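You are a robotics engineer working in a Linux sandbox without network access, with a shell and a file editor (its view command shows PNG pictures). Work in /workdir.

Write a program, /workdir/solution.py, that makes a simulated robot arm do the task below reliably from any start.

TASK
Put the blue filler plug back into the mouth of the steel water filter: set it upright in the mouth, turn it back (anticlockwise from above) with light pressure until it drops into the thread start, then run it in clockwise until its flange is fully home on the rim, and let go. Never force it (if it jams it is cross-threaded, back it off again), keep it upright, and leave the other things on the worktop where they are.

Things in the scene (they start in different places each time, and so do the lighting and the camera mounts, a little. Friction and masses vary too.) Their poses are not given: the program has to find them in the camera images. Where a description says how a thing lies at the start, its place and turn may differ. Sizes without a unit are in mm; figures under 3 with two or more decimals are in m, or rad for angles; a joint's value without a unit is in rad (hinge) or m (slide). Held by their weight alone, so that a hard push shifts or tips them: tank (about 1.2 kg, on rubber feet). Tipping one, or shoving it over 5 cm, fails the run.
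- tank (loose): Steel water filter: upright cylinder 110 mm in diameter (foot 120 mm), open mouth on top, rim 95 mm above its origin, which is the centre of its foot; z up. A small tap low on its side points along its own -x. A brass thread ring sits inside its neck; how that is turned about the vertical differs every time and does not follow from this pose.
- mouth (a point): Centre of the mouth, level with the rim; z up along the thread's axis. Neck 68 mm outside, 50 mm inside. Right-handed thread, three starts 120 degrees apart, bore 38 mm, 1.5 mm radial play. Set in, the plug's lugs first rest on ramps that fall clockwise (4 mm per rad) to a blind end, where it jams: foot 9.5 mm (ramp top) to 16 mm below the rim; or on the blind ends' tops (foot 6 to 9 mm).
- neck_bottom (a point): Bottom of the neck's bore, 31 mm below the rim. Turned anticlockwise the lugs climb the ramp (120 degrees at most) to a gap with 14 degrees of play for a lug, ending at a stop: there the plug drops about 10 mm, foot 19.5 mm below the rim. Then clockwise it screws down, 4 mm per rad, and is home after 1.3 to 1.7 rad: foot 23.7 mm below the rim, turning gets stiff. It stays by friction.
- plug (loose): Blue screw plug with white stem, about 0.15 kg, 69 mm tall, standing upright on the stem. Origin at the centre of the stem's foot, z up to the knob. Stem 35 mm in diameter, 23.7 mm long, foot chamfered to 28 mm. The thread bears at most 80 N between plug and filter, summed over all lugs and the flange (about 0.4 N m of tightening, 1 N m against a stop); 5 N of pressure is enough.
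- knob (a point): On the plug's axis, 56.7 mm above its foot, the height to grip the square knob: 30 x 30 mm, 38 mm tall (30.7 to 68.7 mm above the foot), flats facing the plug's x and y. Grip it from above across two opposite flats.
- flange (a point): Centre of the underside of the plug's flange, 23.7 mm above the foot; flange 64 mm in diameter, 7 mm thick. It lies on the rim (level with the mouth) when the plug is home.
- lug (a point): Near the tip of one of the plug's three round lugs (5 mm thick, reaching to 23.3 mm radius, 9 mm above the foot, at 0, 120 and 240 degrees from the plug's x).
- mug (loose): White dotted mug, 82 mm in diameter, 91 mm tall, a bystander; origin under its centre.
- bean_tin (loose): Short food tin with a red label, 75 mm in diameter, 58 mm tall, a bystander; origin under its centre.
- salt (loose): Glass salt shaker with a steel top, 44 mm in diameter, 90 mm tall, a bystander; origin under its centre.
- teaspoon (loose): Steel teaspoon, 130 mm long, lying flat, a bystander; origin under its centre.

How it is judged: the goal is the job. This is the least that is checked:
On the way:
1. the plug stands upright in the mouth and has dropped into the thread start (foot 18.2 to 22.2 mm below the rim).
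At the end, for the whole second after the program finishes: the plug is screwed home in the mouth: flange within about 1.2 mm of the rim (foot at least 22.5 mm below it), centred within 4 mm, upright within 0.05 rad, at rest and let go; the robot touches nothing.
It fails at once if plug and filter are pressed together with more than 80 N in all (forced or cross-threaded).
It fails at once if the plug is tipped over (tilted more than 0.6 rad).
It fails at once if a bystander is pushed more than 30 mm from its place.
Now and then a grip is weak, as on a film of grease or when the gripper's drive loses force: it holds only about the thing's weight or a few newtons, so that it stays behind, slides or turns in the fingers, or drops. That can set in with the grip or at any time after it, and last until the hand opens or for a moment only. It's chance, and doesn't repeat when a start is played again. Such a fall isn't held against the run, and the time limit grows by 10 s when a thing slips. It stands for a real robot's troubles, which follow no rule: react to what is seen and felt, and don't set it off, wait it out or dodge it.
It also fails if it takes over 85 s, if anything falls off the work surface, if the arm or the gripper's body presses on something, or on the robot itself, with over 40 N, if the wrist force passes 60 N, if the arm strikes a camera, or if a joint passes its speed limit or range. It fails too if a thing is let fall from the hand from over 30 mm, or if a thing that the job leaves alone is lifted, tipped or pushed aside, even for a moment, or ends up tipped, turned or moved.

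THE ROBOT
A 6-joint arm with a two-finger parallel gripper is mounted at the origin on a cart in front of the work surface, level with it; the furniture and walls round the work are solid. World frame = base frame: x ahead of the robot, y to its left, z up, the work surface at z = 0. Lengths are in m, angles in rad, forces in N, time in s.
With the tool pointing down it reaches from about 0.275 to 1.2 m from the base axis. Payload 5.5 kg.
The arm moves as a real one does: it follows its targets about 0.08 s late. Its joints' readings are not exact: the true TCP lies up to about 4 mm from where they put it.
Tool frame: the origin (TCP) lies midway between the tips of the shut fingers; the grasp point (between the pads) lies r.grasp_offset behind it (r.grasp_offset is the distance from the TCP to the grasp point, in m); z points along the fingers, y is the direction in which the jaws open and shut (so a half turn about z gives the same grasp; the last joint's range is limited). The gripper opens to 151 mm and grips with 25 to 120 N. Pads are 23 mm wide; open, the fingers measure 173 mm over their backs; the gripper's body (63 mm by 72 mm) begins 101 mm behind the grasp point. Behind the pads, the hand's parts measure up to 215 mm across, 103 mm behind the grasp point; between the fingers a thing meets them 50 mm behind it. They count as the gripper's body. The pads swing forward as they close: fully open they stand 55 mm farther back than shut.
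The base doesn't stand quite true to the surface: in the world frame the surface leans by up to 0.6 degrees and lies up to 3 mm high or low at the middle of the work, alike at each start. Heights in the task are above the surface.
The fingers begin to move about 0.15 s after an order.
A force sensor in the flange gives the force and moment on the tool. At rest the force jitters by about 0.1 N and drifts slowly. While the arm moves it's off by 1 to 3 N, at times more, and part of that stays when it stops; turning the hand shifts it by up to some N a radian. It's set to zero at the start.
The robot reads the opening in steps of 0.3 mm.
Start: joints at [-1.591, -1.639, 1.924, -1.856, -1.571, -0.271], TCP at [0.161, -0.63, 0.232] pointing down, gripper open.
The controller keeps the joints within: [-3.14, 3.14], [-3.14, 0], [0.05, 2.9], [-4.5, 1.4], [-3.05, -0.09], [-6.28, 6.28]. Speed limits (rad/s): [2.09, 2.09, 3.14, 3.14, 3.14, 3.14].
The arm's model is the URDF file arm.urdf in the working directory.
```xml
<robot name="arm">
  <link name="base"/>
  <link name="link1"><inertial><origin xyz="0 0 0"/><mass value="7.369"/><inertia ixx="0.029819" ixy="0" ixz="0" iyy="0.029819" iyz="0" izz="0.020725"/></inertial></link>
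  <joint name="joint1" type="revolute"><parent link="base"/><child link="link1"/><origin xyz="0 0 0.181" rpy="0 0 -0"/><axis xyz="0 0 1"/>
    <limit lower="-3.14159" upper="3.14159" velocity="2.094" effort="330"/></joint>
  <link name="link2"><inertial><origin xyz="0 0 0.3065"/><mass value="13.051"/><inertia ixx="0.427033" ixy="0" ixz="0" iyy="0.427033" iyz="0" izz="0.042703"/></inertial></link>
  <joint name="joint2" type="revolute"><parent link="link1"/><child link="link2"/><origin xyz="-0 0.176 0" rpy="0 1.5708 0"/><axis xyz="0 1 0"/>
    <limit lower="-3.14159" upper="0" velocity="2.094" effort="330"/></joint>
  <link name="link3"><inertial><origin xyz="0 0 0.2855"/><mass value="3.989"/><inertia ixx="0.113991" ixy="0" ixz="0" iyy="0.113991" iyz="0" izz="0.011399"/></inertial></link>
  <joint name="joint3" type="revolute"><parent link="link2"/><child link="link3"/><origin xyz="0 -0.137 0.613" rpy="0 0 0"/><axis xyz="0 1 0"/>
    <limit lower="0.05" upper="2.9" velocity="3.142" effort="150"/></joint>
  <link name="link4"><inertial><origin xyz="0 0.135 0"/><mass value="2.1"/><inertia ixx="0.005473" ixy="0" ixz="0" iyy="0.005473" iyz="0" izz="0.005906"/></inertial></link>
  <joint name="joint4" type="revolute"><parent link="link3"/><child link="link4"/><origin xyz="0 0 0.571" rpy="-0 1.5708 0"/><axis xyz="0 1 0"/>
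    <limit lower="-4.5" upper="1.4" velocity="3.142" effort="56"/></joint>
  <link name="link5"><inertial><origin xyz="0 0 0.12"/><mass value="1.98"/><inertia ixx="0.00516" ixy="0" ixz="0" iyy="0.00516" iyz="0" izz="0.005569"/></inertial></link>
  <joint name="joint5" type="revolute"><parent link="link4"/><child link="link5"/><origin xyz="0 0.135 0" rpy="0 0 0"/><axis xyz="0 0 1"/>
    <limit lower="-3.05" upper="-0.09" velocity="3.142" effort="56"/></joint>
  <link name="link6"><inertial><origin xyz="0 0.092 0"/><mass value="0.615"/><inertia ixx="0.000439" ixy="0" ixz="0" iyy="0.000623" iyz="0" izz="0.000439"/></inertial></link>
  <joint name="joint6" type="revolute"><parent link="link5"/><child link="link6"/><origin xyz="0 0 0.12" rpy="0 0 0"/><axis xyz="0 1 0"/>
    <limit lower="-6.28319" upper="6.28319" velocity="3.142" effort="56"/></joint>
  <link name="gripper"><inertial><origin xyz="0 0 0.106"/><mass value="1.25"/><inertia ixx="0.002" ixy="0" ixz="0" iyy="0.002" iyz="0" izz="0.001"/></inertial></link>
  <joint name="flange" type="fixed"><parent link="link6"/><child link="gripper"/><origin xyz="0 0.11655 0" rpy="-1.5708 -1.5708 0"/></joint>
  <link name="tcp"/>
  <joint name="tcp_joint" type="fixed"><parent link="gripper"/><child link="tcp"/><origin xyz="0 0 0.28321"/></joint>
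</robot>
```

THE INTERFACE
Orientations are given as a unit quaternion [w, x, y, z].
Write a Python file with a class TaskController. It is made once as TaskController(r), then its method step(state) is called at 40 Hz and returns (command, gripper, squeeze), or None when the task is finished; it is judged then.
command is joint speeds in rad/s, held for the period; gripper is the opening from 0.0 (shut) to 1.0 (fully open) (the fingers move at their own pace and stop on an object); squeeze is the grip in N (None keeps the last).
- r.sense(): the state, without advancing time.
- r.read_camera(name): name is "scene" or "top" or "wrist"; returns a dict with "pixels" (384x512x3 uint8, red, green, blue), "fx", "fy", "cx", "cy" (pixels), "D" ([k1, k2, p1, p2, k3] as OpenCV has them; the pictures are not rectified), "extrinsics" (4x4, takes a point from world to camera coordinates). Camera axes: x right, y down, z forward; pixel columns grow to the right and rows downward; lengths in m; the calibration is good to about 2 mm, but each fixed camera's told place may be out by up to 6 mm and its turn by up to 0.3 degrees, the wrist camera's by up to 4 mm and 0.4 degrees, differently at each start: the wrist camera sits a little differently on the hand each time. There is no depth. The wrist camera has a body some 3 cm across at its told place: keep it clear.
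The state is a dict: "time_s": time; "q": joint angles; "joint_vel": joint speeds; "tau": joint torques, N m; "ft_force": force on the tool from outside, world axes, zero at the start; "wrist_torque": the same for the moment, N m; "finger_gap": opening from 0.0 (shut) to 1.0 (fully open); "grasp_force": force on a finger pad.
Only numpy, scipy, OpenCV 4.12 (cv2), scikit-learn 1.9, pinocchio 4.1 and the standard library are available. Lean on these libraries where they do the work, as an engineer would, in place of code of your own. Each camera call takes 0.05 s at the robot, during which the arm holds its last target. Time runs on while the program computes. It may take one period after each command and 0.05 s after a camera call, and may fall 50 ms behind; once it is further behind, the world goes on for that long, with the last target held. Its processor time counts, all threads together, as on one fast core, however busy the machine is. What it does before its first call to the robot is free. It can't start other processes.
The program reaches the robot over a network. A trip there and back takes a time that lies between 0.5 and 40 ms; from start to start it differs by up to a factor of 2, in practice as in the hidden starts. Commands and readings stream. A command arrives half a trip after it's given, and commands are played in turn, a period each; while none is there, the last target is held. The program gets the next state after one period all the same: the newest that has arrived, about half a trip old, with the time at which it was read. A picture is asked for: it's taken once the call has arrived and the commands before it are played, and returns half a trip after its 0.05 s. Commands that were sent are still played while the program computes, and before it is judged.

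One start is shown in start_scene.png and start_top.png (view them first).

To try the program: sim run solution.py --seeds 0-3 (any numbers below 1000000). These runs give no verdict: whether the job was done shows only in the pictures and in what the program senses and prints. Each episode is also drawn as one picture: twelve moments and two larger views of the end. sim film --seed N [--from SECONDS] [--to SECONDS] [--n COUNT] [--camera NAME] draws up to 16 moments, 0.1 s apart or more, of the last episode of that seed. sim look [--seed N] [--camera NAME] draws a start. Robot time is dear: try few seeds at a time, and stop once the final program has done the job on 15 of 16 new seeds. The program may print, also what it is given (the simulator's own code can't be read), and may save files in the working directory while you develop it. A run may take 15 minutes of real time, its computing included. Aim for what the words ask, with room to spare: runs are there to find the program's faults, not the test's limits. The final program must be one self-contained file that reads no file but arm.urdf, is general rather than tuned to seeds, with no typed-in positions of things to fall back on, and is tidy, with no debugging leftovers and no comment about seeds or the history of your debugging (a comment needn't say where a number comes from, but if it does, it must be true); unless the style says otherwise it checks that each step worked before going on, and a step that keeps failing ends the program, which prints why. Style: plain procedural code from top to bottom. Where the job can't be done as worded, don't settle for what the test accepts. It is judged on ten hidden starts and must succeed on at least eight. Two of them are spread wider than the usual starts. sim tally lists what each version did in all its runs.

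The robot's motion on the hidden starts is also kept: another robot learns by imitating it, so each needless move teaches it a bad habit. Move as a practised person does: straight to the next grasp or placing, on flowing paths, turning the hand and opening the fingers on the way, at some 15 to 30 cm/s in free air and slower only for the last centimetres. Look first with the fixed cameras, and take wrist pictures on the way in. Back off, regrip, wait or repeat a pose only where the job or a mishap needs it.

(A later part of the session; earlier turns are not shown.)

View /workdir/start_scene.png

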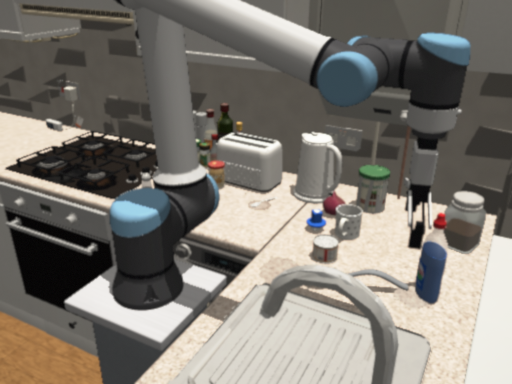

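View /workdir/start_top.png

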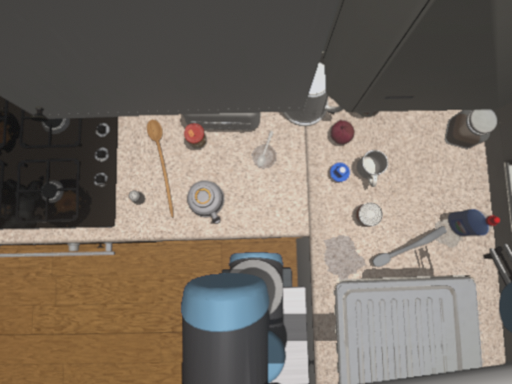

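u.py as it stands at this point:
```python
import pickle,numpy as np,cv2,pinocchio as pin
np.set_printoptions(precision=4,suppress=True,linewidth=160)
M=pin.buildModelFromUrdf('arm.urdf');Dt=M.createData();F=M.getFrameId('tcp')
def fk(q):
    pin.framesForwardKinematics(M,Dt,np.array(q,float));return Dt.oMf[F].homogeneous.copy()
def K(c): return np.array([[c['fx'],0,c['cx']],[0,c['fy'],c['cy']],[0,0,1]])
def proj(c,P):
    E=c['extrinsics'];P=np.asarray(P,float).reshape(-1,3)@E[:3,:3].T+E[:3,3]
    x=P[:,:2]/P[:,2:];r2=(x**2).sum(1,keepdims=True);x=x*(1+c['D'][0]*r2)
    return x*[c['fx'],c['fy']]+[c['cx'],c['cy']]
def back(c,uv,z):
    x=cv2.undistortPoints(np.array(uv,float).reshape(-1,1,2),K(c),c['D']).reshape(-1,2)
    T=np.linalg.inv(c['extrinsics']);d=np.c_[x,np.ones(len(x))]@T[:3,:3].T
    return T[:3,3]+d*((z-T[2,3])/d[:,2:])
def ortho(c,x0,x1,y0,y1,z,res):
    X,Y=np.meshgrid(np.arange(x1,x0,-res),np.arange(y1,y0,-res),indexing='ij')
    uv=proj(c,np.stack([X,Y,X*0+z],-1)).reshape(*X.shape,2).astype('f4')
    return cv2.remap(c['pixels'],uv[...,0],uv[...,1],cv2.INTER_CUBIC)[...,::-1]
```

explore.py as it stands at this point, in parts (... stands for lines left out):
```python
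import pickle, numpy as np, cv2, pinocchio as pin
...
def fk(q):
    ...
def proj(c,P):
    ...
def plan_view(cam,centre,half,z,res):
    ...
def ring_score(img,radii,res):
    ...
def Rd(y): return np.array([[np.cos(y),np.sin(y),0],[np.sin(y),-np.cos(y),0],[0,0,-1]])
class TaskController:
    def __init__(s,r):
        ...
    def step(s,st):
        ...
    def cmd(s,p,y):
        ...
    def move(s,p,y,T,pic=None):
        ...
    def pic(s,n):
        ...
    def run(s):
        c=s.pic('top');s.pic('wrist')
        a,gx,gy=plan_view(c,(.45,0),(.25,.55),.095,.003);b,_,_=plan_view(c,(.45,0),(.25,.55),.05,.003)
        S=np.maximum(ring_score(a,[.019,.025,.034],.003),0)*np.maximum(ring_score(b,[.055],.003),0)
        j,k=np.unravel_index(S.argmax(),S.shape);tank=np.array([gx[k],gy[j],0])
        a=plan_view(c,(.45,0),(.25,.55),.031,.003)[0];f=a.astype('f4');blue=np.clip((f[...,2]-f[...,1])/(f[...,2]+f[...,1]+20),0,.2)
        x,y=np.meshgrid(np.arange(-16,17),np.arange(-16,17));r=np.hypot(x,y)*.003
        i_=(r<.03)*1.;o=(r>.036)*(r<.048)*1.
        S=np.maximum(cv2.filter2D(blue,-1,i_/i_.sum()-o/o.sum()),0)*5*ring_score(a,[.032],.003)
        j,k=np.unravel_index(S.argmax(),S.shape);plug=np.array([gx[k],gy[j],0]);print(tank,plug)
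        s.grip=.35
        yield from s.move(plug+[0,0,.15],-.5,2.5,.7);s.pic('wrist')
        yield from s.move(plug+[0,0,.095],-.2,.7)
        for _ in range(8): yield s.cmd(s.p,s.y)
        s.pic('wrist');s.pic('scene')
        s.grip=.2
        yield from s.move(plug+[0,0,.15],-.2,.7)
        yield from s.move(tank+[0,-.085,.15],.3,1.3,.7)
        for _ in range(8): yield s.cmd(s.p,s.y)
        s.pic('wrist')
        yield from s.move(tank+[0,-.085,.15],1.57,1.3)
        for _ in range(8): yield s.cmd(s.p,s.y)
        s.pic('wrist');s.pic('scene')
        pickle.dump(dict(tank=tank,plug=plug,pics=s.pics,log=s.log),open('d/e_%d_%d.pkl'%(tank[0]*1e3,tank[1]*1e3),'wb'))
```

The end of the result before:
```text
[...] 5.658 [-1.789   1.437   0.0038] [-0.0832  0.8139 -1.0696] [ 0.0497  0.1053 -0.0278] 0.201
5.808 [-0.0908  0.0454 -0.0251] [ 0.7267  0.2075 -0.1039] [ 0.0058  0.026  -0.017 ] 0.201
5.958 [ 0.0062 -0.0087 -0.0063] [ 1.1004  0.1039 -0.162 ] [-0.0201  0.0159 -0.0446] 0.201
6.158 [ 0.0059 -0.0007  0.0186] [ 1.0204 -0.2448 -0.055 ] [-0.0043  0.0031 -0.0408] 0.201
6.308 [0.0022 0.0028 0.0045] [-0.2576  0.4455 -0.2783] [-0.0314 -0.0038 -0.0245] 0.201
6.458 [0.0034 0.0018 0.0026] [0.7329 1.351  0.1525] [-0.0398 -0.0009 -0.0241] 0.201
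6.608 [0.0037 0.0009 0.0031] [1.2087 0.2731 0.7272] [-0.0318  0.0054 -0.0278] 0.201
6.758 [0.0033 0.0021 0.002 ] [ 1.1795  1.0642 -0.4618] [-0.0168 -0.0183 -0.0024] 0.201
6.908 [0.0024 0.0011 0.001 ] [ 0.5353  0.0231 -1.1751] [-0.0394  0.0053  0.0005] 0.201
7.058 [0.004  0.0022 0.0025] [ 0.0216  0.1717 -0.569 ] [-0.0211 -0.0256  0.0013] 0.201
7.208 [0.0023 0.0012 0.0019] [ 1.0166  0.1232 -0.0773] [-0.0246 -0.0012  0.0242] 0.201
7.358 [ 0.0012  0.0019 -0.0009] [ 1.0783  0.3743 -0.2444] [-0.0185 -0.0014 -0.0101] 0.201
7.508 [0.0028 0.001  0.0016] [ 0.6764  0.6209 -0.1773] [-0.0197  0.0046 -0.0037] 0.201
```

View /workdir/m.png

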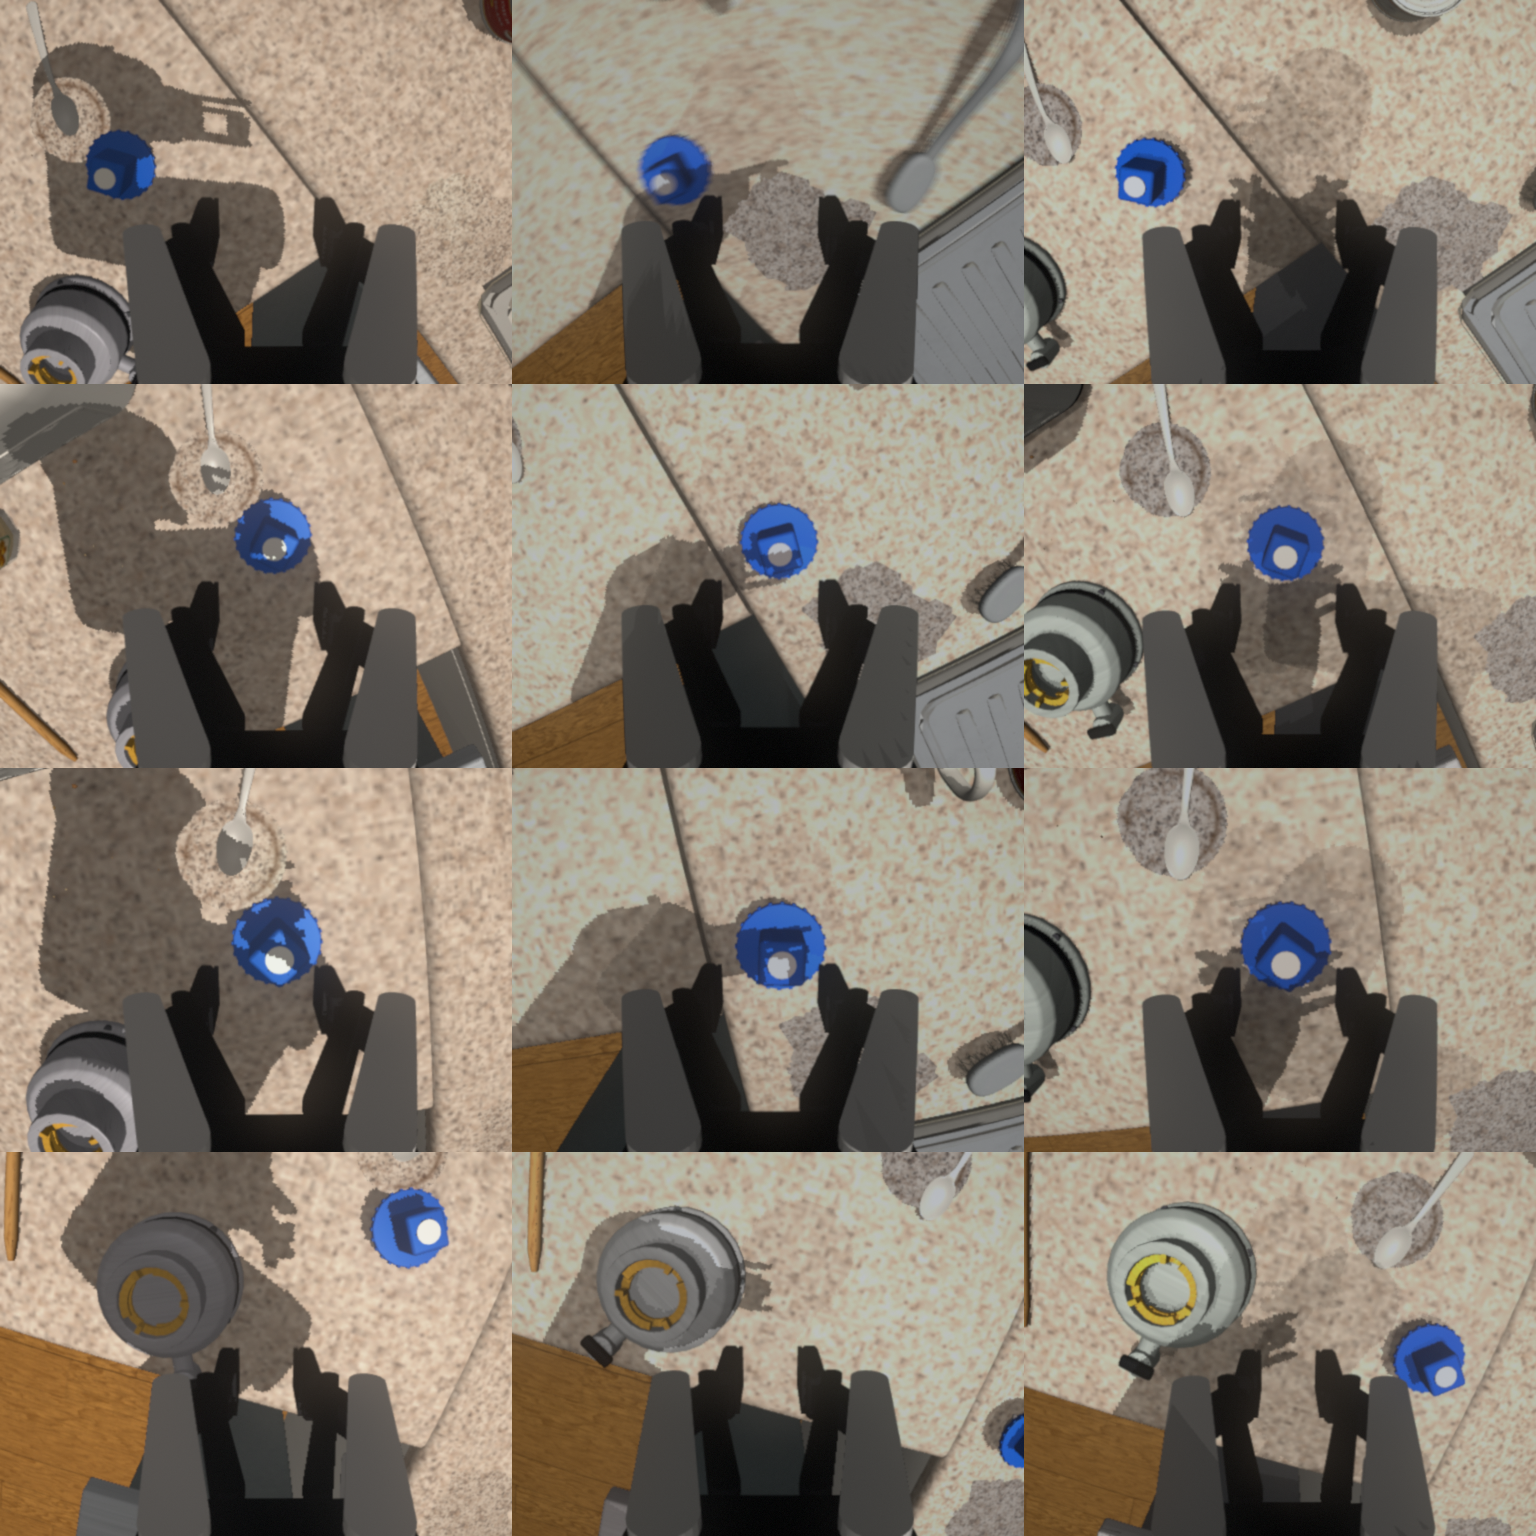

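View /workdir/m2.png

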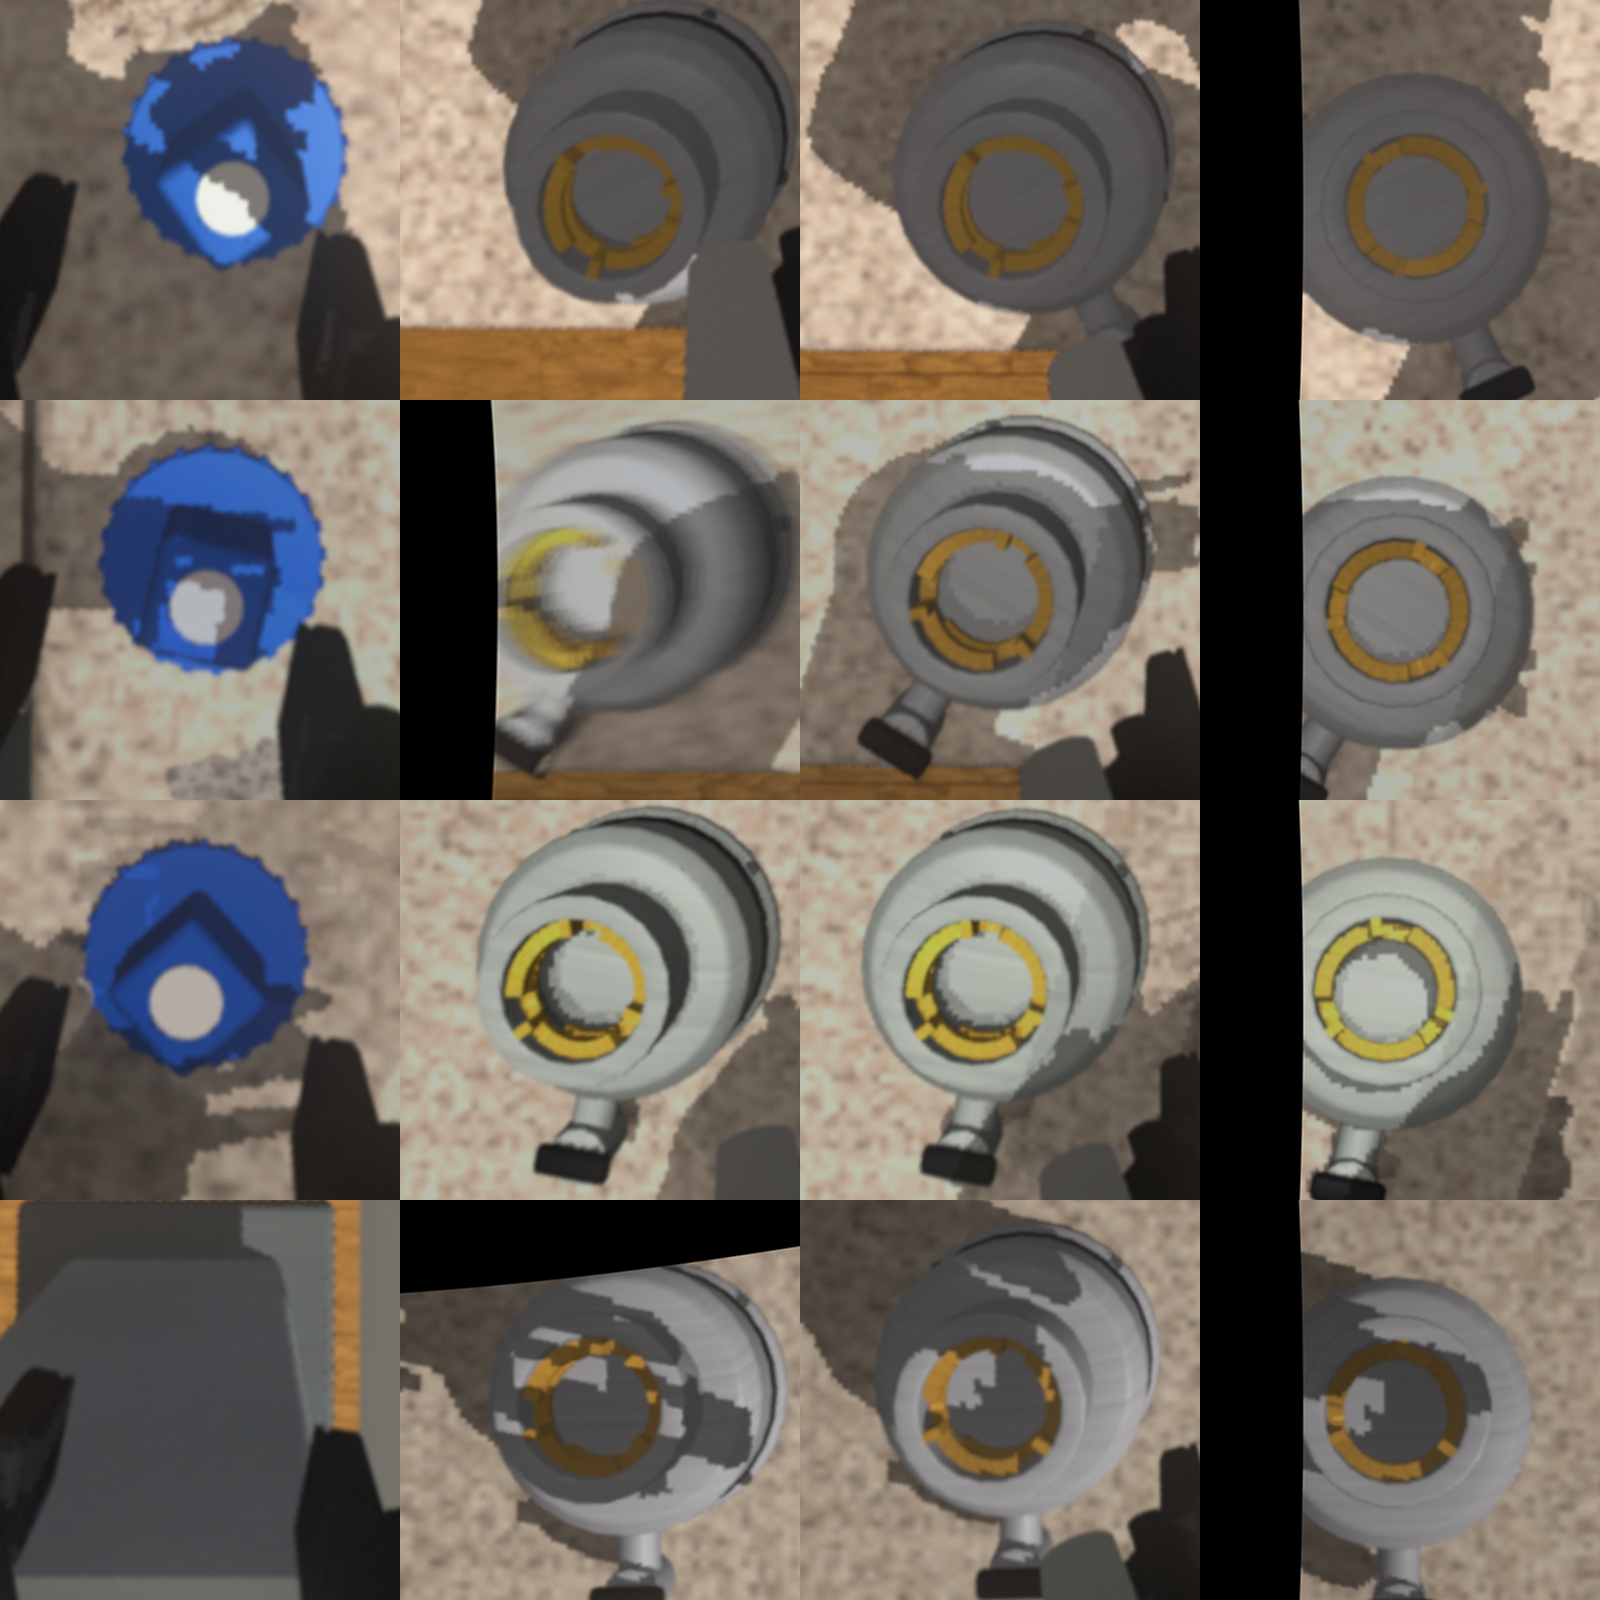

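```bash
cd /workdir; for s in $(seq 10 49); do sim look --seed $s --camera wrist; done | tail -1; python3 -c "
from u import *
import glob,re
fs=sorted(glob.glob('pics/look_*.png'),key=lambda f:int(re.findall(r'\d+',f)[0]))[-40:]
open('wl.txt','w').write('\n'.join(fs))
c=pickle.load(open('d/p0.pkl','rb'));T=fk(c['state']['q']);c=c['wrist']
P=np.array([[x,s*y,-.055] for s in(-1,1) for x,y in((.0115,.0755),(-.0115,.0755),(.0115,.0865))]);uv=proj(c,P@T[:3,:3].T+T[:3,3]);print(uv)
o=[]
for f in fs[:12]:
  im=cv2.resize(cv2.imread(f),None,fx=4,fy=4,interpolation=cv2.INTER_CUBIC);im=(255*(im/255.)**.6).astype('u1')
  for p in uv: cv2.circle(im,tuple((p*4+1.5).round().astype(int)),2,(0,255,0),-1)
  o.append(np.hstack([im[880:1200,220:480],im[880:1200,1660:1920]]))
cv2.imwrite('m.png',np.vstack([np.hstack(o[3*i:3*i+3]) for i in range(4)]))
"
```

View /workdir/m.png

```text
picture: /workdir/pics/look_82.png
[[101.1988 230.8265]
 [107.8299 275.5091]
 [ 78.082  230.5151]
 [436.209  230.9713]
 [428.8042 275.4618]
 [458.9219 230.6769]]
```

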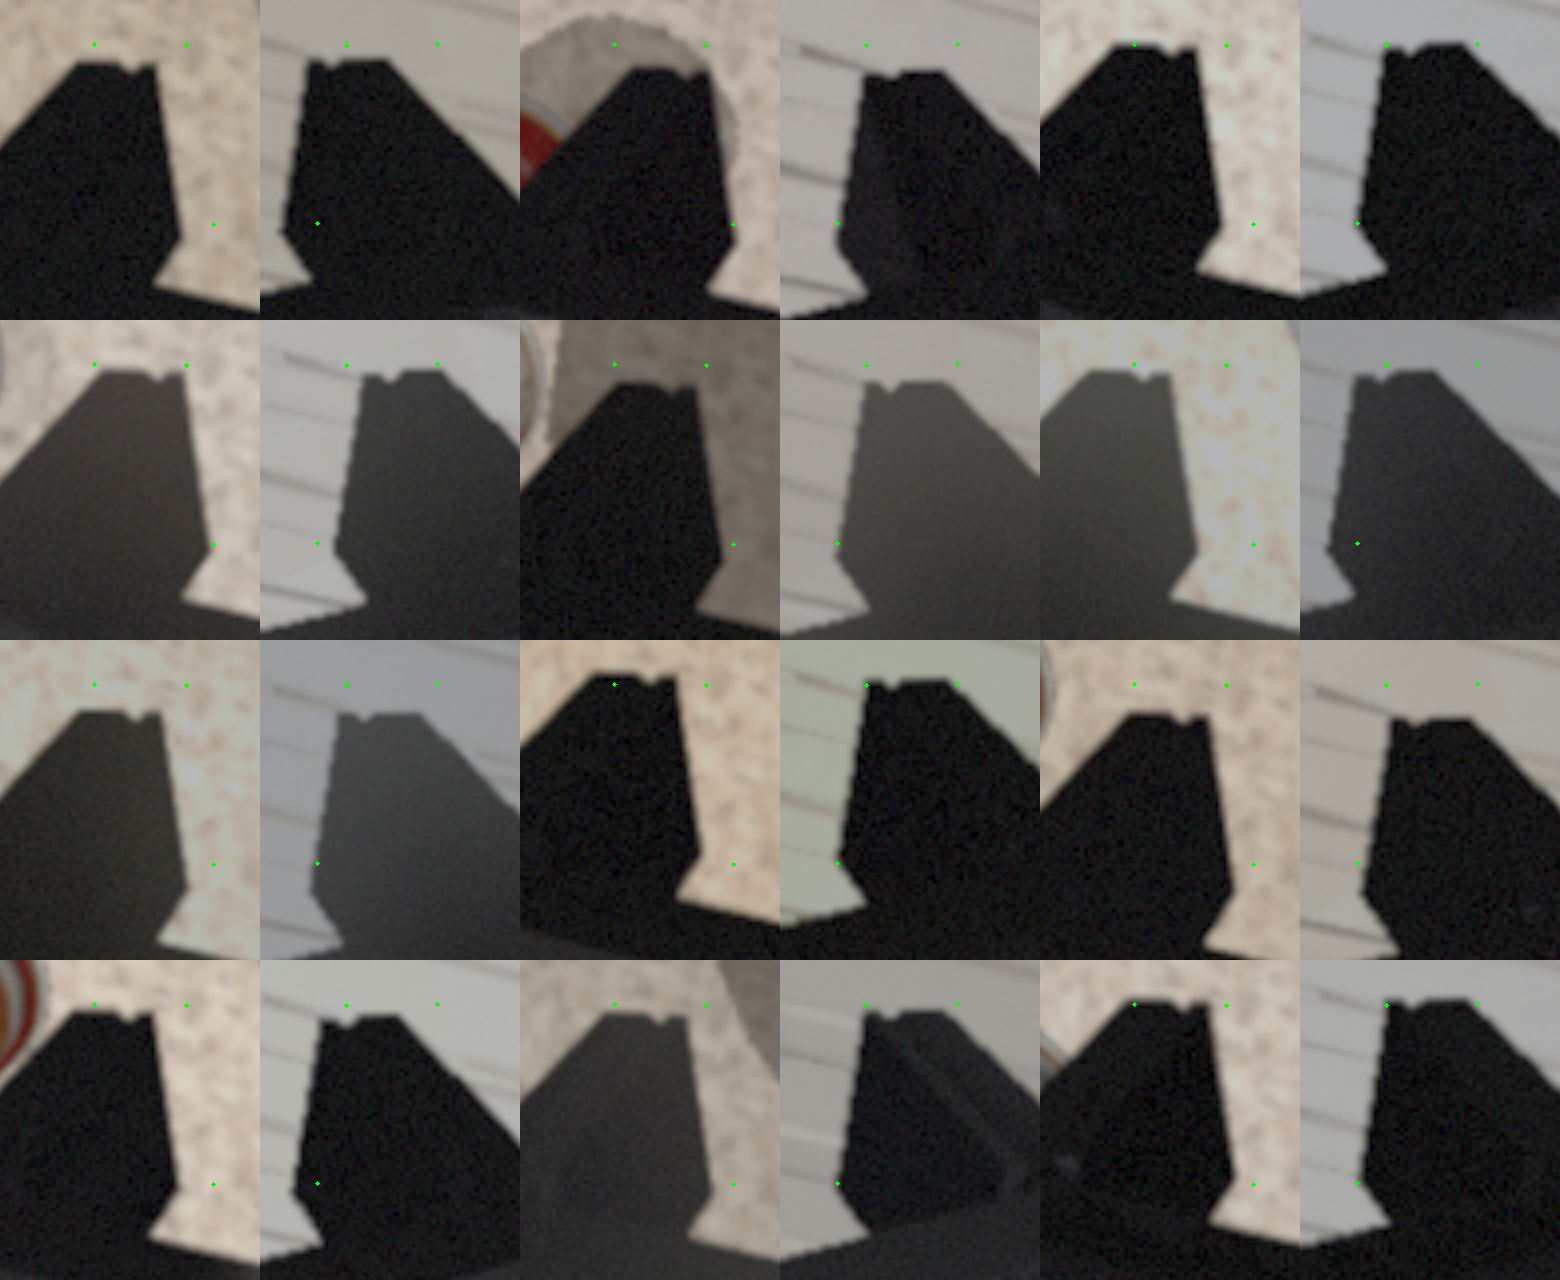

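```bash
cd /workdir; cat > vis.py <<'E'
"""Screw the blue filler plug back into the water filter.

Both are found with the top camera and measured with the wrist camera on the way in.  The plug is then
set in the mouth, turned back under light pressure until it drops, and run in until it gets stiff.
Lengths are in m, angles in rad.  The hand points down throughout; its pose is (x, y, z, yaw).
"""
from types import SimpleNamespace

import cv2
import numpy as np
import pinocchio as pin
from scipy.interpolate import BSpline
from scipy.optimize import least_squares

cv2.setNumThreads(1)

# The plug, heights above its foot
FLANGE_RADIUS, FLANGE_UNDER, FLANGE_TOP = 0.032, 0.0237, 0.0307
KNOB_WIDTH, KNOB_GRIP, KNOB_TOP = 0.030, 0.0567, 0.0687
DISC_RADIUS = 0.009             # white disc on the knob

# The filter
RIM_HEIGHT, BODY_RADIUS, NECK_RADIUS, MOUTH_RADIUS, BORE_RADIUS = 0.095, 0.055, 0.034, 0.025, 0.019
BRASS_DEPTH = 0.004             # mean depth of the thread ring's top below the rim

# The robot
DT = 0.025
MAX_GAP = 0.151
OPEN_TIP = np.array([0.0105, 0.0755, -0.055])     # inner front corner of an open fingertip, tool frame

UP = np.array([0.0, 0.0, 1.0])
MODEL = pin.buildModelFromUrdf("arm.urdf")
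DATA = MODEL.createData()
TCP = MODEL.getFrameId("tcp")


# ---------------------------------------------------------------- pictures

def project(cam, points):
    """Pixel coordinates of world points."""
    p = points @ cam["extrinsics"][:3, :3].T + cam["extrinsics"][:3, 3]
    p = p[..., :2] / p[..., 2:]
    r2 = (p * p).sum(-1, keepdims=True)
    k1, k2, _, _, k3 = cam["D"]
    return p * (1 + r2 * (k1 + r2 * (k2 + r2 * k3))) * [cam["fx"], cam["fy"]] + [cam["cx"], cam["cy"]]


def sample(image, pixels):
    return cv2.remap(image, pixels.astype(np.float32), None, cv2.INTER_LINEAR, borderMode=cv2.BORDER_REPLICATE)


def level_grid(centre, half_x, half_y, step):
    x, y = np.meshgrid(np.arange(-half_x, half_x, step), np.arange(-half_y, half_y, step))
    return np.stack([x, y, 0 * x], -1) + centre


def spokes(angles):
    return np.stack([np.cos(angles), np.sin(angles), 0 * angles], -1)


def tint(image, high, low):
    """How far one colour channel exceeds another, nearly the same in light and in shadow."""
    a, b = image[..., high].astype(np.float32), image[..., low].astype(np.float32)
    return (a - b) / (a + b + 20)


def excess(image, high, low):
    """Plain difference of two channels: it changes with the light, but leaves edges where they are."""
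    return image[..., high].astype(np.float32) - image[..., low]


def kernel_polar(radius, step):
    n = int(radius / step) + 3
    x, y = np.meshgrid(np.arange(-n, n + 1), np.arange(-n, n + 1))
    return np.hypot(x, y) * step, np.arctan2(y, x)


def roundness(plan, radii, step):
    """At each cell of a plan view, how well edges follow circles of these radii (1 at best)."""
    log = np.log(plan.astype(np.float32) + 20)
    gx, gy = cv2.Sobel(log, -1, 1, 0, scale=0.125), cv2.Sobel(log, -1, 0, 1, scale=0.125)
    norm = (gx * gx + gy * gy).sum(2) + 0.0012
    r, angle = kernel_polar(max(radii), step)
    rings = [np.exp(-0.5 * ((r - radius) / (0.8 * step)) ** 2) for radius in radii]
    weight = np.mean([ring / ring.sum() for ring in rings], axis=0)
    score = (cv2.filter2D((gx * gx - gy * gy).sum(2) / norm, -1, weight * np.cos(2 * angle))
             + cv2.filter2D((2 * gx * gy).sum(2) / norm, -1, weight * np.sin(2 * angle)))
    return np.maximum(score, 0)


def band_contrast(feature, inner, outer, step):
    """At each cell, the mean of the feature between two radii less its mean just outside them."""
    r, _ = kernel_polar(1.5 * outer, step)
    band = (r >= inner) & (r < 0.95 * outer)
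    rest = (r > 1.1 * outer) & (r < 1.5 * outer) | (r < 0.8 * inner)
    return np.maximum(cv2.filter2D(feature, -1, band / band.sum() - rest / rest.sum(),
                                   borderType=cv2.BORDER_REPLICATE), 0)


def best_cell(grid, score):
    cell = np.unravel_index(score.argmax(), score.shape)
    return grid[cell].copy(), score[cell]


def spot_plug(cam, grid, step):
    """Rough foot of the plug over a grid of candidate feet: a round, deep blue patch.  None if unseen."""
    plan = sample(cam["pixels"], project(cam, grid + FLANGE_TOP * UP))
    blue = band_contrast(np.clip(5 * tint(plan, 2, 1), 0, 1), 0, FLANGE_RADIUS, step)
    foot, score = best_cell(grid, blue * roundness(plan, [FLANGE_RADIUS], step))
    return foot if score > 0.15 else None


def spot_filter(cam, grid, step):
    """Rough mouth of the filter over a grid of candidate feet: a neck on a wider body.  None if unseen."""
    neck = sample(cam["pixels"], project(cam, grid + RIM_HEIGHT * UP))
    body = sample(cam["pixels"], project(cam, grid + RIM_HEIGHT / 2 * UP))
    foot, score = best_cell(grid, roundness(neck, [BORE_RADIUS, MOUTH_RADIUS, NECK_RADIUS], step)
                            * roundness(body, [BODY_RADIUS], step))
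    return foot + RIM_HEIGHT * UP if score > 0.18 else None


def fit_outline(cam, outline, spread, passes):
    """Fit a model's outline to the edges in a picture.

    outline(x) gives world points and their outward directions for the parameters x, which are expected
    within about `spread` of zero.  Each pass is (feature image, search range in pixels); the feature
    falls outwards across the outline.  Returns x and, for each point, whether it lies on an edge.
    """
    spread = np.asarray(spread)
    x = np.zeros(len(spread))
    for feature, reach in passes:
        points, outward = outline(x * spread)
        pixels = project(cam, points)
        normal = project(cam, points + 1e-3 * outward) - pixels
        normal /= np.linalg.norm(normal, axis=1, keepdims=True)
        steps = np.arange(-reach - 1, reach + 1.01, 0.25)
        profile = sample(feature, pixels[:, None] + steps[:, None] * normal[:, None])
        fall = cv2.blur(profile[:, :-8] - profile[:, 8:], (3, 1))
        strength = fall.max(1)
        peak = np.maximum(fall - 0.7 * strength[:, None], 0) + 1e-9
        edge = pixels + (peak @ steps[4:-4] / peak.sum(1))[:, None] * normal
        clear = strength > 0.3 * np.percentile(strength, 70)

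        def misfit(x):
            return ((project(cam, outline(x * spread)[0]) - edge) * normal).sum(1)

        x = least_squares(lambda x: np.r_[misfit(x)[clear], x], x, loss="soft_l1", f_scale=0.4, max_nfev=8).x
    return x * spread, clear & (np.abs(misfit(x)) < 1.2)


def camera_mount_error(cam, tool):
    """Where the wrist camera really sits, from the open fingertips: a correction in the tool frame."""
    x, y, z = OPEN_TIP
    inner = [([u, s * y, z], [0, -s, 0]) for s in (-1, 1) for u in np.linspace(-0.007, 0.008, 10)]
    front = [([x, s * v, z], [1, 0, 0]) for s in (-1, 1) for v in y + np.linspace(0.005, 0.0085, 6)]
    points, outward = np.array(inner + front).transpose(1, 0, 2)
    dark = -cam["pixels"].max(2).astype(np.float32)

    def correction(e):
        return pin.SE3(pin.exp3(e[3] * UP), e[:3]).homogeneous

    def outline(e):
        moved = tool @ correction(e)
        return points @ moved[:3, :3].T + moved[:3, 3], outward @ moved[:3, :3].T

    error, on_edge = fit_outline(cam, outline, [0.004, 0.004, 0.004, 0.007], [(dark, 14), (dark, 6), (dark, 2)])
    return correction(error) if on_edge.mean() > 0.7 else np.eye(4)


def measure_plug(cam, foot, arc):
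    """Foot of the upright plug, from the flange's outline within `arc` of the camera's side and the disc.

    Also returns how far the disc stands off that axis, which shows a lean.  None if the outline is not found.
    """
    eye = np.linalg.inv(cam["extrinsics"])[:3, 3]
    towards = np.arctan2(*(eye - foot)[1::-1])
    around = np.linspace(-arc, arc, 60)
    rim = spokes(towards + around)
    heights = np.where(rim @ (eye - foot) > FLANGE_RADIUS, FLANGE_UNDER, FLANGE_TOP)
    flange = FLANGE_RADIUS * rim + heights[:, None] * UP
    disc = spokes(np.linspace(0, 2 * np.pi, 24, endpoint=False))
    blue, sharp = tint(cam["pixels"], 2, 0), excess(cam["pixels"], 2, 0)
    shift, on_flange = fit_outline(cam, lambda e: (foot + e + flange, rim), [0.01, 0.01, 0.004],
                                   [(blue, 10), (blue, 3), (sharp, 2)])
    foot = foot + shift
    lean, on_disc = fit_outline(cam, lambda e: (foot + [e[0], e[1], KNOB_TOP] + DISC_RADIUS * disc, -disc),
                                [0.005, 0.005], [(blue, 9), (blue, 2)])
    if on_flange.mean() < 0.6 or on_disc.mean() < 0.6:
        return None
    return foot, lean


def knob_scores(cam, foot, yaws):
    """How well the knob's top edges and visible bottom edges fit the picture, for each yaw of the plug."""
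    eye = np.linalg.inv(cam["extrinsics"])[:3, 3]
    faces = yaws[:, None, None] + np.arange(4)[:, None] * np.pi / 2
    normal, along = spokes(faces), spokes(faces + np.pi / 2)
    square = foot + KNOB_WIDTH / 2 * normal + np.linspace(-0.012, 0.012, 13)[:, None] * along
    facing = normal @ (eye - foot) > 2 * KNOB_WIDTH / 2
    light = np.log(cam["pixels"][..., 2].astype(np.float32) + 10)
    blue = tint(cam["pixels"], 2, 0)
    score = 0
    for height, seen in ((KNOB_TOP, 1), (FLANGE_TOP, facing)):
        for feature in (light, blue):
            across = [sample(feature, project(cam, square + height * UP + d * normal).reshape(len(yaws), -1, 2))
                      for d in (-0.0012, 0.0012)]
            step = np.minimum(np.abs(across[0] - across[1]), 0.2).reshape(square.shape[:-1])
            score = score + (step * seen).sum((1, 2))
    return score


def measure_mouth(cam, mouth):
    """Centre of the mouth, from the brass ring near a rough place.  None if the ring is not found."""
    step = 0.001
    grid = level_grid(mouth - BRASS_DEPTH * UP, 0.045, 0.045, step)
    brass, sharp = tint(cam["pixels"], 0, 2), excess(cam["pixels"], 0, 2)
    centre, score = best_cell(grid, band_contrast(sample(brass, project(cam, grid)), BORE_RADIUS, MOUTH_RADIUS, step))
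    rim = spokes(np.linspace(0, 2 * np.pi, 72, endpoint=False))
    shift, on_edge = fit_outline(cam, lambda e: (centre + e + MOUTH_RADIUS * rim, rim), [0.005, 0.005, 0.005],
                                 [(brass, 4), (sharp, 2)])
    if score < 0.1 or on_edge.mean() < 0.5:
        return None
    return centre + shift + BRASS_DEPTH * UP
E
cat > t3.py <<'E'
from u import *
from vis import *
import time,glob
c=pickle.load(open('d/p0.pkl','rb'));T=fk(c['state']['q']);c=c['wrist'];es=[]
for f in open('wl.txt').read().split():
    c['pixels']=cv2.imread(f)[...,::-1].copy();t=time.time();E=camera_mount_error(c,T);es.append(np.r_[E[:3,3],E[1,0]]*1e3)
es=np.array(es);print(es[:12],es.mean(0),es.std(0),es.min(0),es.max(0),(es[:,0]==0).sum(),time.time()-t)
out=[]
for n in ['410_113','416_131','476_110','467_131']:
  d=pickle.load(open(f'd/e_{n}.pkl','rb'));P=d['pics'];T=fk(P[1]['st']['q']);E=camera_mount_error(P[1],T);X=np.linalg.inv(P[1]['extrinsics']@T)
  print(n,E[:3,3]*1e3)
  for p in P[2:]:
    if p['name']=='wrist': p['extrinsics']=np.linalg.inv(X)@E@X@p['extrinsics']
  for i in (2,3,4):
    if n=='467_131': break
    t=time.time();f=spot_plug(P[i],level_grid(d['plug'],.06,.06,.0015),.0015);t1=time.time()
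    r=measure_plug(P[i],f,2.3);t2=time.time()
    if r is None: print('none');continue
    Y=np.radians(np.arange(0,90,1.5));s=knob_scores(P[i],r[0],Y);t3=time.time()
    print(' plug',r[0]*1e3,r[1]*1e3,np.degrees(Y[s.argmax()]),round(s.max()/np.median(s),2),np.array([t1-t,t2-t1,t3-t2]))
    im=cv2.resize(P[i]['pixels'][...,::-1],None,fx=4,fy=4,interpolation=cv2.INTER_CUBIC)
    q=np.r_[r[0]+.0687*UP+.0212*spokes(Y[s.argmax()]+np.pi/4+np.arange(4)*np.pi/2),r[0]+.0237*UP+.032*spokes(np.arange(20)*.314),r[0]+.0687*UP+.009*spokes(np.arange(10)*.628)]
    for u in project(P[i],q): cv2.circle(im,tuple((u*4+1.5).round().astype(int)),2,(0,255,0),-1)
    u=(project(P[i],r[0]+.04*UP)*4).astype(int);out.append(im[u[1]-220:u[1]+220,u[0]-220:u[0]+220])
  for i in (6,7,8):
    t=time.time();m=measure_mouth(P[i],d['tank']+.095*UP);print(' mouth',m if m is None else m*1e3,time.time()-t)
  L=d['log'];a=[np.r_[l['ft_force'],l['wrist_torque']] for l in L[-66:]];print(np.mean(a[:5],0),np.mean(a[-4:],0),np.std(a[20:45],0))
cv2.imwrite('m.png',np.vstack([np.hstack(out[3*i:3*i+3]) for i in range(3)]))
E
OMP_NUM_THREADS=1 python3 t3.py
```

View /workdir/m.png

```text
[[-1.1062 -4.1852  0.5394 -2.9314]
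 [-1.8991  0.1205  0.0467  2.1627]
 [ 2.8    -1.9694 -3.4775 -1.5969]
 [ 1.6818  0.7775 -2.7282  0.1521]
 [-0.2943 -0.7305 -1.6911 -1.3556]
 [ 1.8882 -5.2551 -3.4415 -1.235 ]
 [-0.7749 -1.9732 -3.286   1.3677]
 [ 3.758  -1.8731 -3.5233  3.6592]
 [-0.8442 -0.8295 -4.0149  3.6147]
 [ 0.644  -3.5422 -1.1332  2.3501]
 [ 1.4289 -1.3985 -2.6156 -2.3375]
 [ 2.7048 -1.0201 -2.0528 -0.9209]] [ 1.3474 -1.7756 -1.2975 -0.8186] [1.9769 1.6123 1.7782 3.1541] [-1.8991 -5.2551 -4.4824 -6.8382] [5.1057 1.7509 1.7912 4.3956] 0 0.014511823654174805
410_113 [-0.287  -0.739  -1.7009]
 plug [512.6566 -60.4874  -8.1958] [0.5173 0.2198] 34.5 1.74 [0.0055 0.0118 0.0036]
 plug [511.4886 -63.2091  -5.0084] [ 0.3383 -0.1727] 34.5 1.9 [0.0037 0.0109 0.0038]
 plug [511.1444 -63.7905  -5.1776] [ 0.3087 -0.0431] 34.5 1.71 [0.0041 0.0119 0.0036]
 mouth [404.9624 111.1744  87.5759] 0.00961160659790039
 mouth [406.3048 109.5785  88.8181] 0.008440017700195312
 mouth [408.6783 107.3815  89.4846] 0.008738279342651367
[ 1.0418 -0.1956 -0.3097 -0.0171  0.0081 -0.0144] [ 0.6645  0.4622 -0.2827 -0.0239 -0.0015 -0.0035] [0.5022 0.5739 0.8881 0.0087 0.0077 0.01  ]
416_131 [ 1.8852 -5.2559 -3.4447]
none
 plug [ 365.0245 -239.7395   -6.2129] [ 0.5983 -0.3024] 85.5 1.47 [0.0038 0.0102 0.0026]
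 plug [ 364.6723 -240.9619   -6.2079] [ 0.7573 -0.2712] 72.0 1.34 [0.0038 0.0115 0.0025]
 mouth [414.4662 137.4626  90.4179] 0.00853872299194336
 mouth [414.1649 132.9537  87.8857] 0.007241010665893555
 mouth [417.5891 129.8349  89.3285] 0.00704193115234375
[-2.7739 -1.2881  0.1656  0.0262 -0.0765  0.0387] [-1.7339 -2.6935  0.3715  0.0604 -0.0555  0.1019] [0.5371 0.5096 0.4866 0.0157 0.012  0.0186]
476_110 [-0.7854 -1.9664 -3.2872]
 plug [ 472.426  -103.0135   -9.6588] [ 0.7271 -0.2256] 43.5 1.54 [0.004  0.0111 0.0026]
 plug [ 471.1825 -106.8244   -7.5307] [0.408  0.0442] 40.5 2.03 [0.0037 0.0101 0.0026]
none
 mouth [478.2345 119.9726  87.5262] 0.0074465274810791016
 mouth [478.6699 118.3467  88.6019] 0.0074310302734375
 mouth [481.3779 116.0894  88.9623] 0.0069119930267333984
[ 2.0099  1.8861 -0.1266  0.06   -0.0952  0.0238] [ 0.2853  3.7315 -0.4462  0.1553 -0.0145  0.0908] [0.7623 0.7466 0.5704 0.0298 0.0224 0.0216]
467_131 [ 1.4253 -1.3998 -2.6043]
 mouth [462.5321 135.322   86.6403] 0.008158445358276367
 mouth [461.0542 134.5665  85.8586] 0.006656169891357422
 mouth [464.6168 131.1709  87.9893] 0.011343717575073242
[-3.3142 -4.262  -0.102  -0.0564  0.0195 -0.0659] [ 0.1522 -7.079  -0.0528 -0.0945 -0.0009 -0.1463] [0.8959 0.9218 0.6243 0.0104 0.0105 0.0192]
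Traceback (most recent call last):
  File "/workdir/t3.py", line 28, in <module>
    cv2.imwrite('m.png',np.vstack([np.hstack(out[3*i:3*i+3]) for i in range(3)]))
                        ~~~~~~~~~^^^^^^^^^^^^^^^^^^^^^^^^^^^^^^^^^^^^^^^^^^^^^^^
ValueError: all the input array dimensions except for the concatenation axis must match exactly, but along dimension 1, the array at index 0 has size 1320 and the array at index 2 has size 440
```

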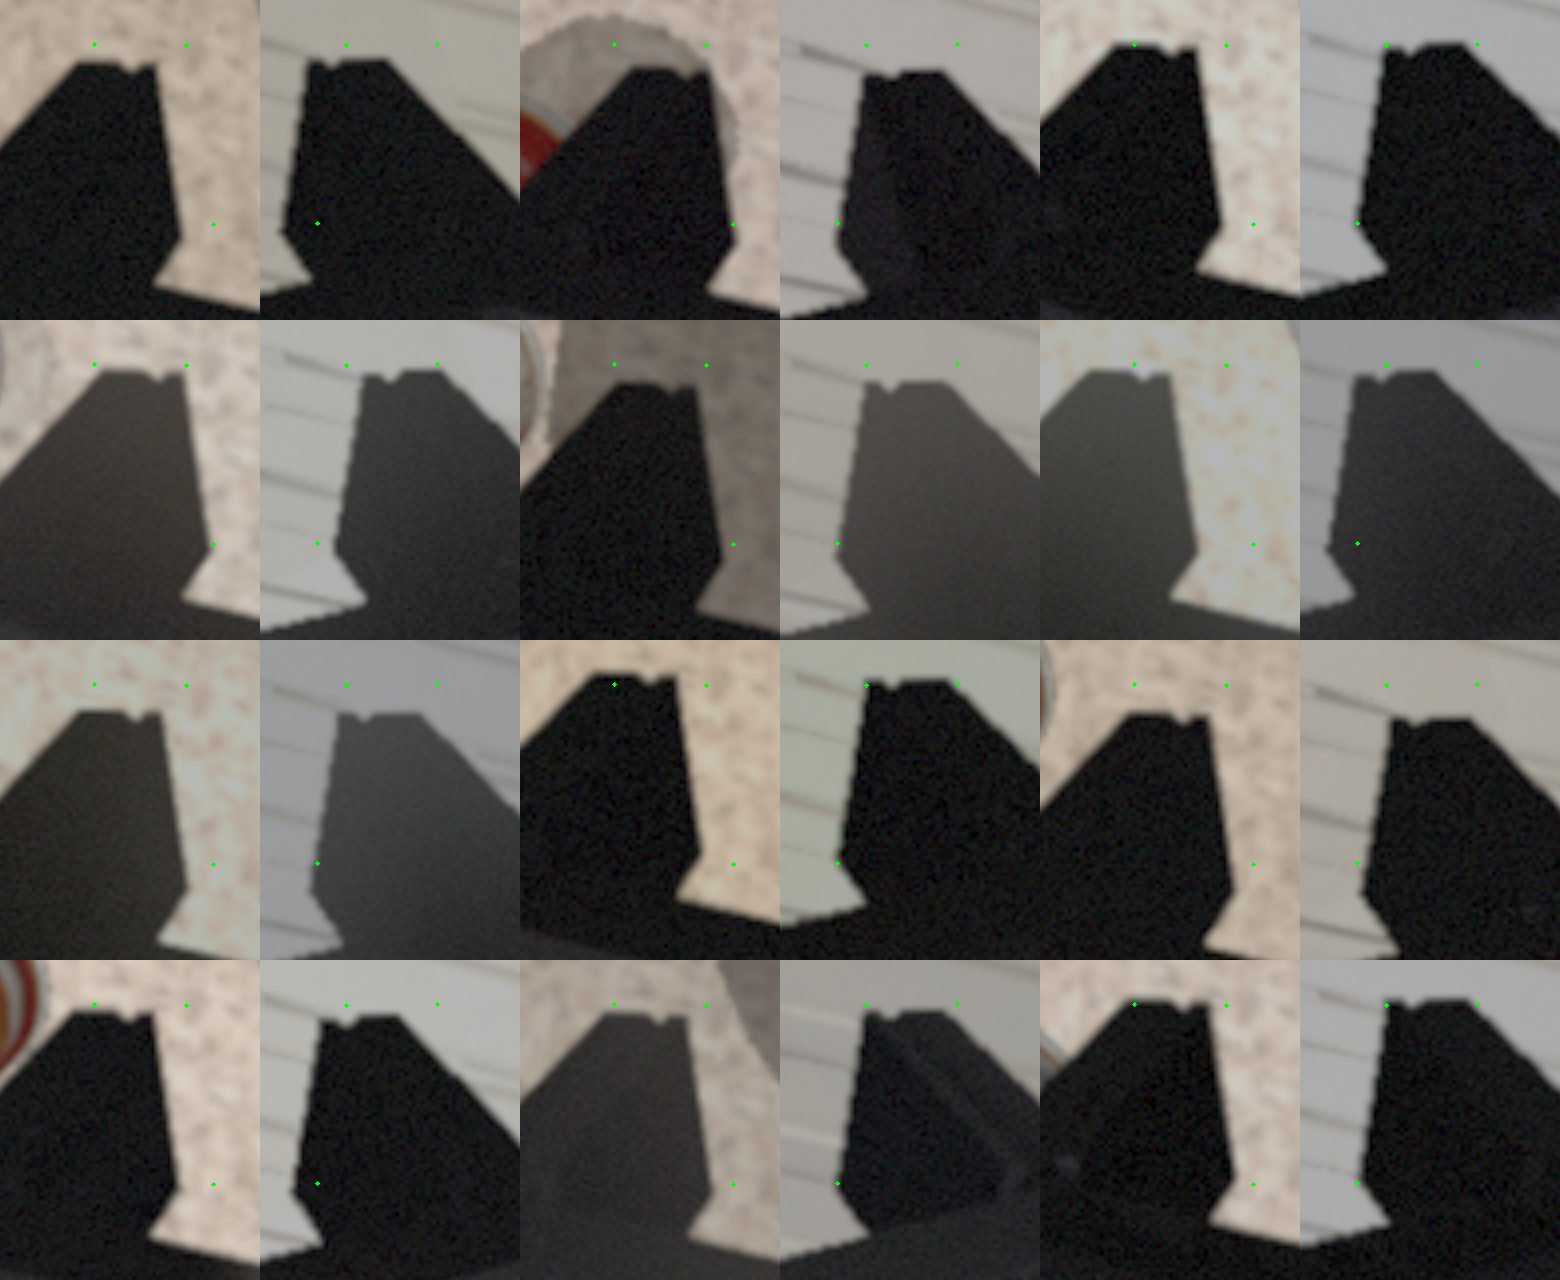

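```bash
cd /workdir; python3 - <<'E'
s=open('explore.py').read()
a=s.index("        yield from s.move(plug+[0,0,.15],-.5")
s=s[:a]+'''        m=(plug+tank)/2;m[0]=min(m[0],.45);plug[0]=min(plug[0],.48)
        T=2.5
        for p,z,y in [(plug,.2,-1),(plug,.11,0),(plug,.11,1.5),(plug,.11,3),(m,.25,3),(m,.25,1.5),(m,.25,0),(m,.15,-1.5),(tank,.2,-1.5),(tank,.2,0),(tank,.2,1.5),(tank,.2,3),(tank+[0,-.08,0],.15,1.5),(m,.15,0)]:
            yield from s.move(p+[0,0,z],y,T);T=1.3
            for _ in range(8): yield s.cmd(s.p,s.y)
            s.pic('wrist')
        pickle.dump(dict(tank=tank,plug=plug,pics=s.pics,log=s.log),open('d/c_%d_%d.pkl'%(tank[0]*1e3,tank[1]*1e3),'wb'))
'''
open('calib.py','w').write(s)
E
sim run calib.py --seeds 18-19;  sim run calib.py --seeds 21-22; ls d
```

```text
seed 18: ran (24.37 s, 0.05 s of it while the program computed)
  peaks (forces smoothed over 0.04 s; joint_speed as a share of its limit): {'wrist_N': 1.22, 'joint_speed': 0.68}
  printed:
    [0.455 0.098 0.   ] [ 0.455 -0.172  0.   ]
seed 19: ran (24.37 s, 0.05 s of it while the program computed)
  peaks (forces smoothed over 0.04 s; joint_speed as a share of its limit): {'wrist_N': 1.53, 'joint_speed': 0.68}
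  printed:
    [0.461 0.167 0.   ] [ 0.374 -0.229  0.   ]
seed 18 drawn, picture: /workdir/pics/film_12_18.png
seed 19 drawn, picture: /workdir/pics/film_12_19.png
2 run
seed 21: ran (24.37 s, 0.05 s of it while the program computed)
  peaks (forces smoothed over 0.04 s; joint_speed as a share of its limit): {'wrist_N': 1.18, 'joint_speed': 0.68}
  printed:
    [0.434 0.041 0.   ] [ 0.536 -0.205  0.   ]
seed 22: ran (24.37 s, 0.05 s of it while the program computed)
  peaks (forces smoothed over 0.04 s; joint_speed as a share of its limit): {'wrist_N': 1.08, 'joint_speed': 0.68}
  printed:
    [0.449 0.065 0.   ] [ 0.494 -0.133  0.   ]
seed 21 drawn, picture: /workdir/pics/film_14_21.png
seed 22 drawn, picture: /workdir/pics/film_14_22.png
2 run
c_434_41.pkl
c_449_65.pkl
c_455_98.pkl
c_461_167.pkl
e_410_113.pkl
e_416_131.pkl
e_467_131.pkl
e_476_110.pkl
p0.pkl
p1.pkl
```

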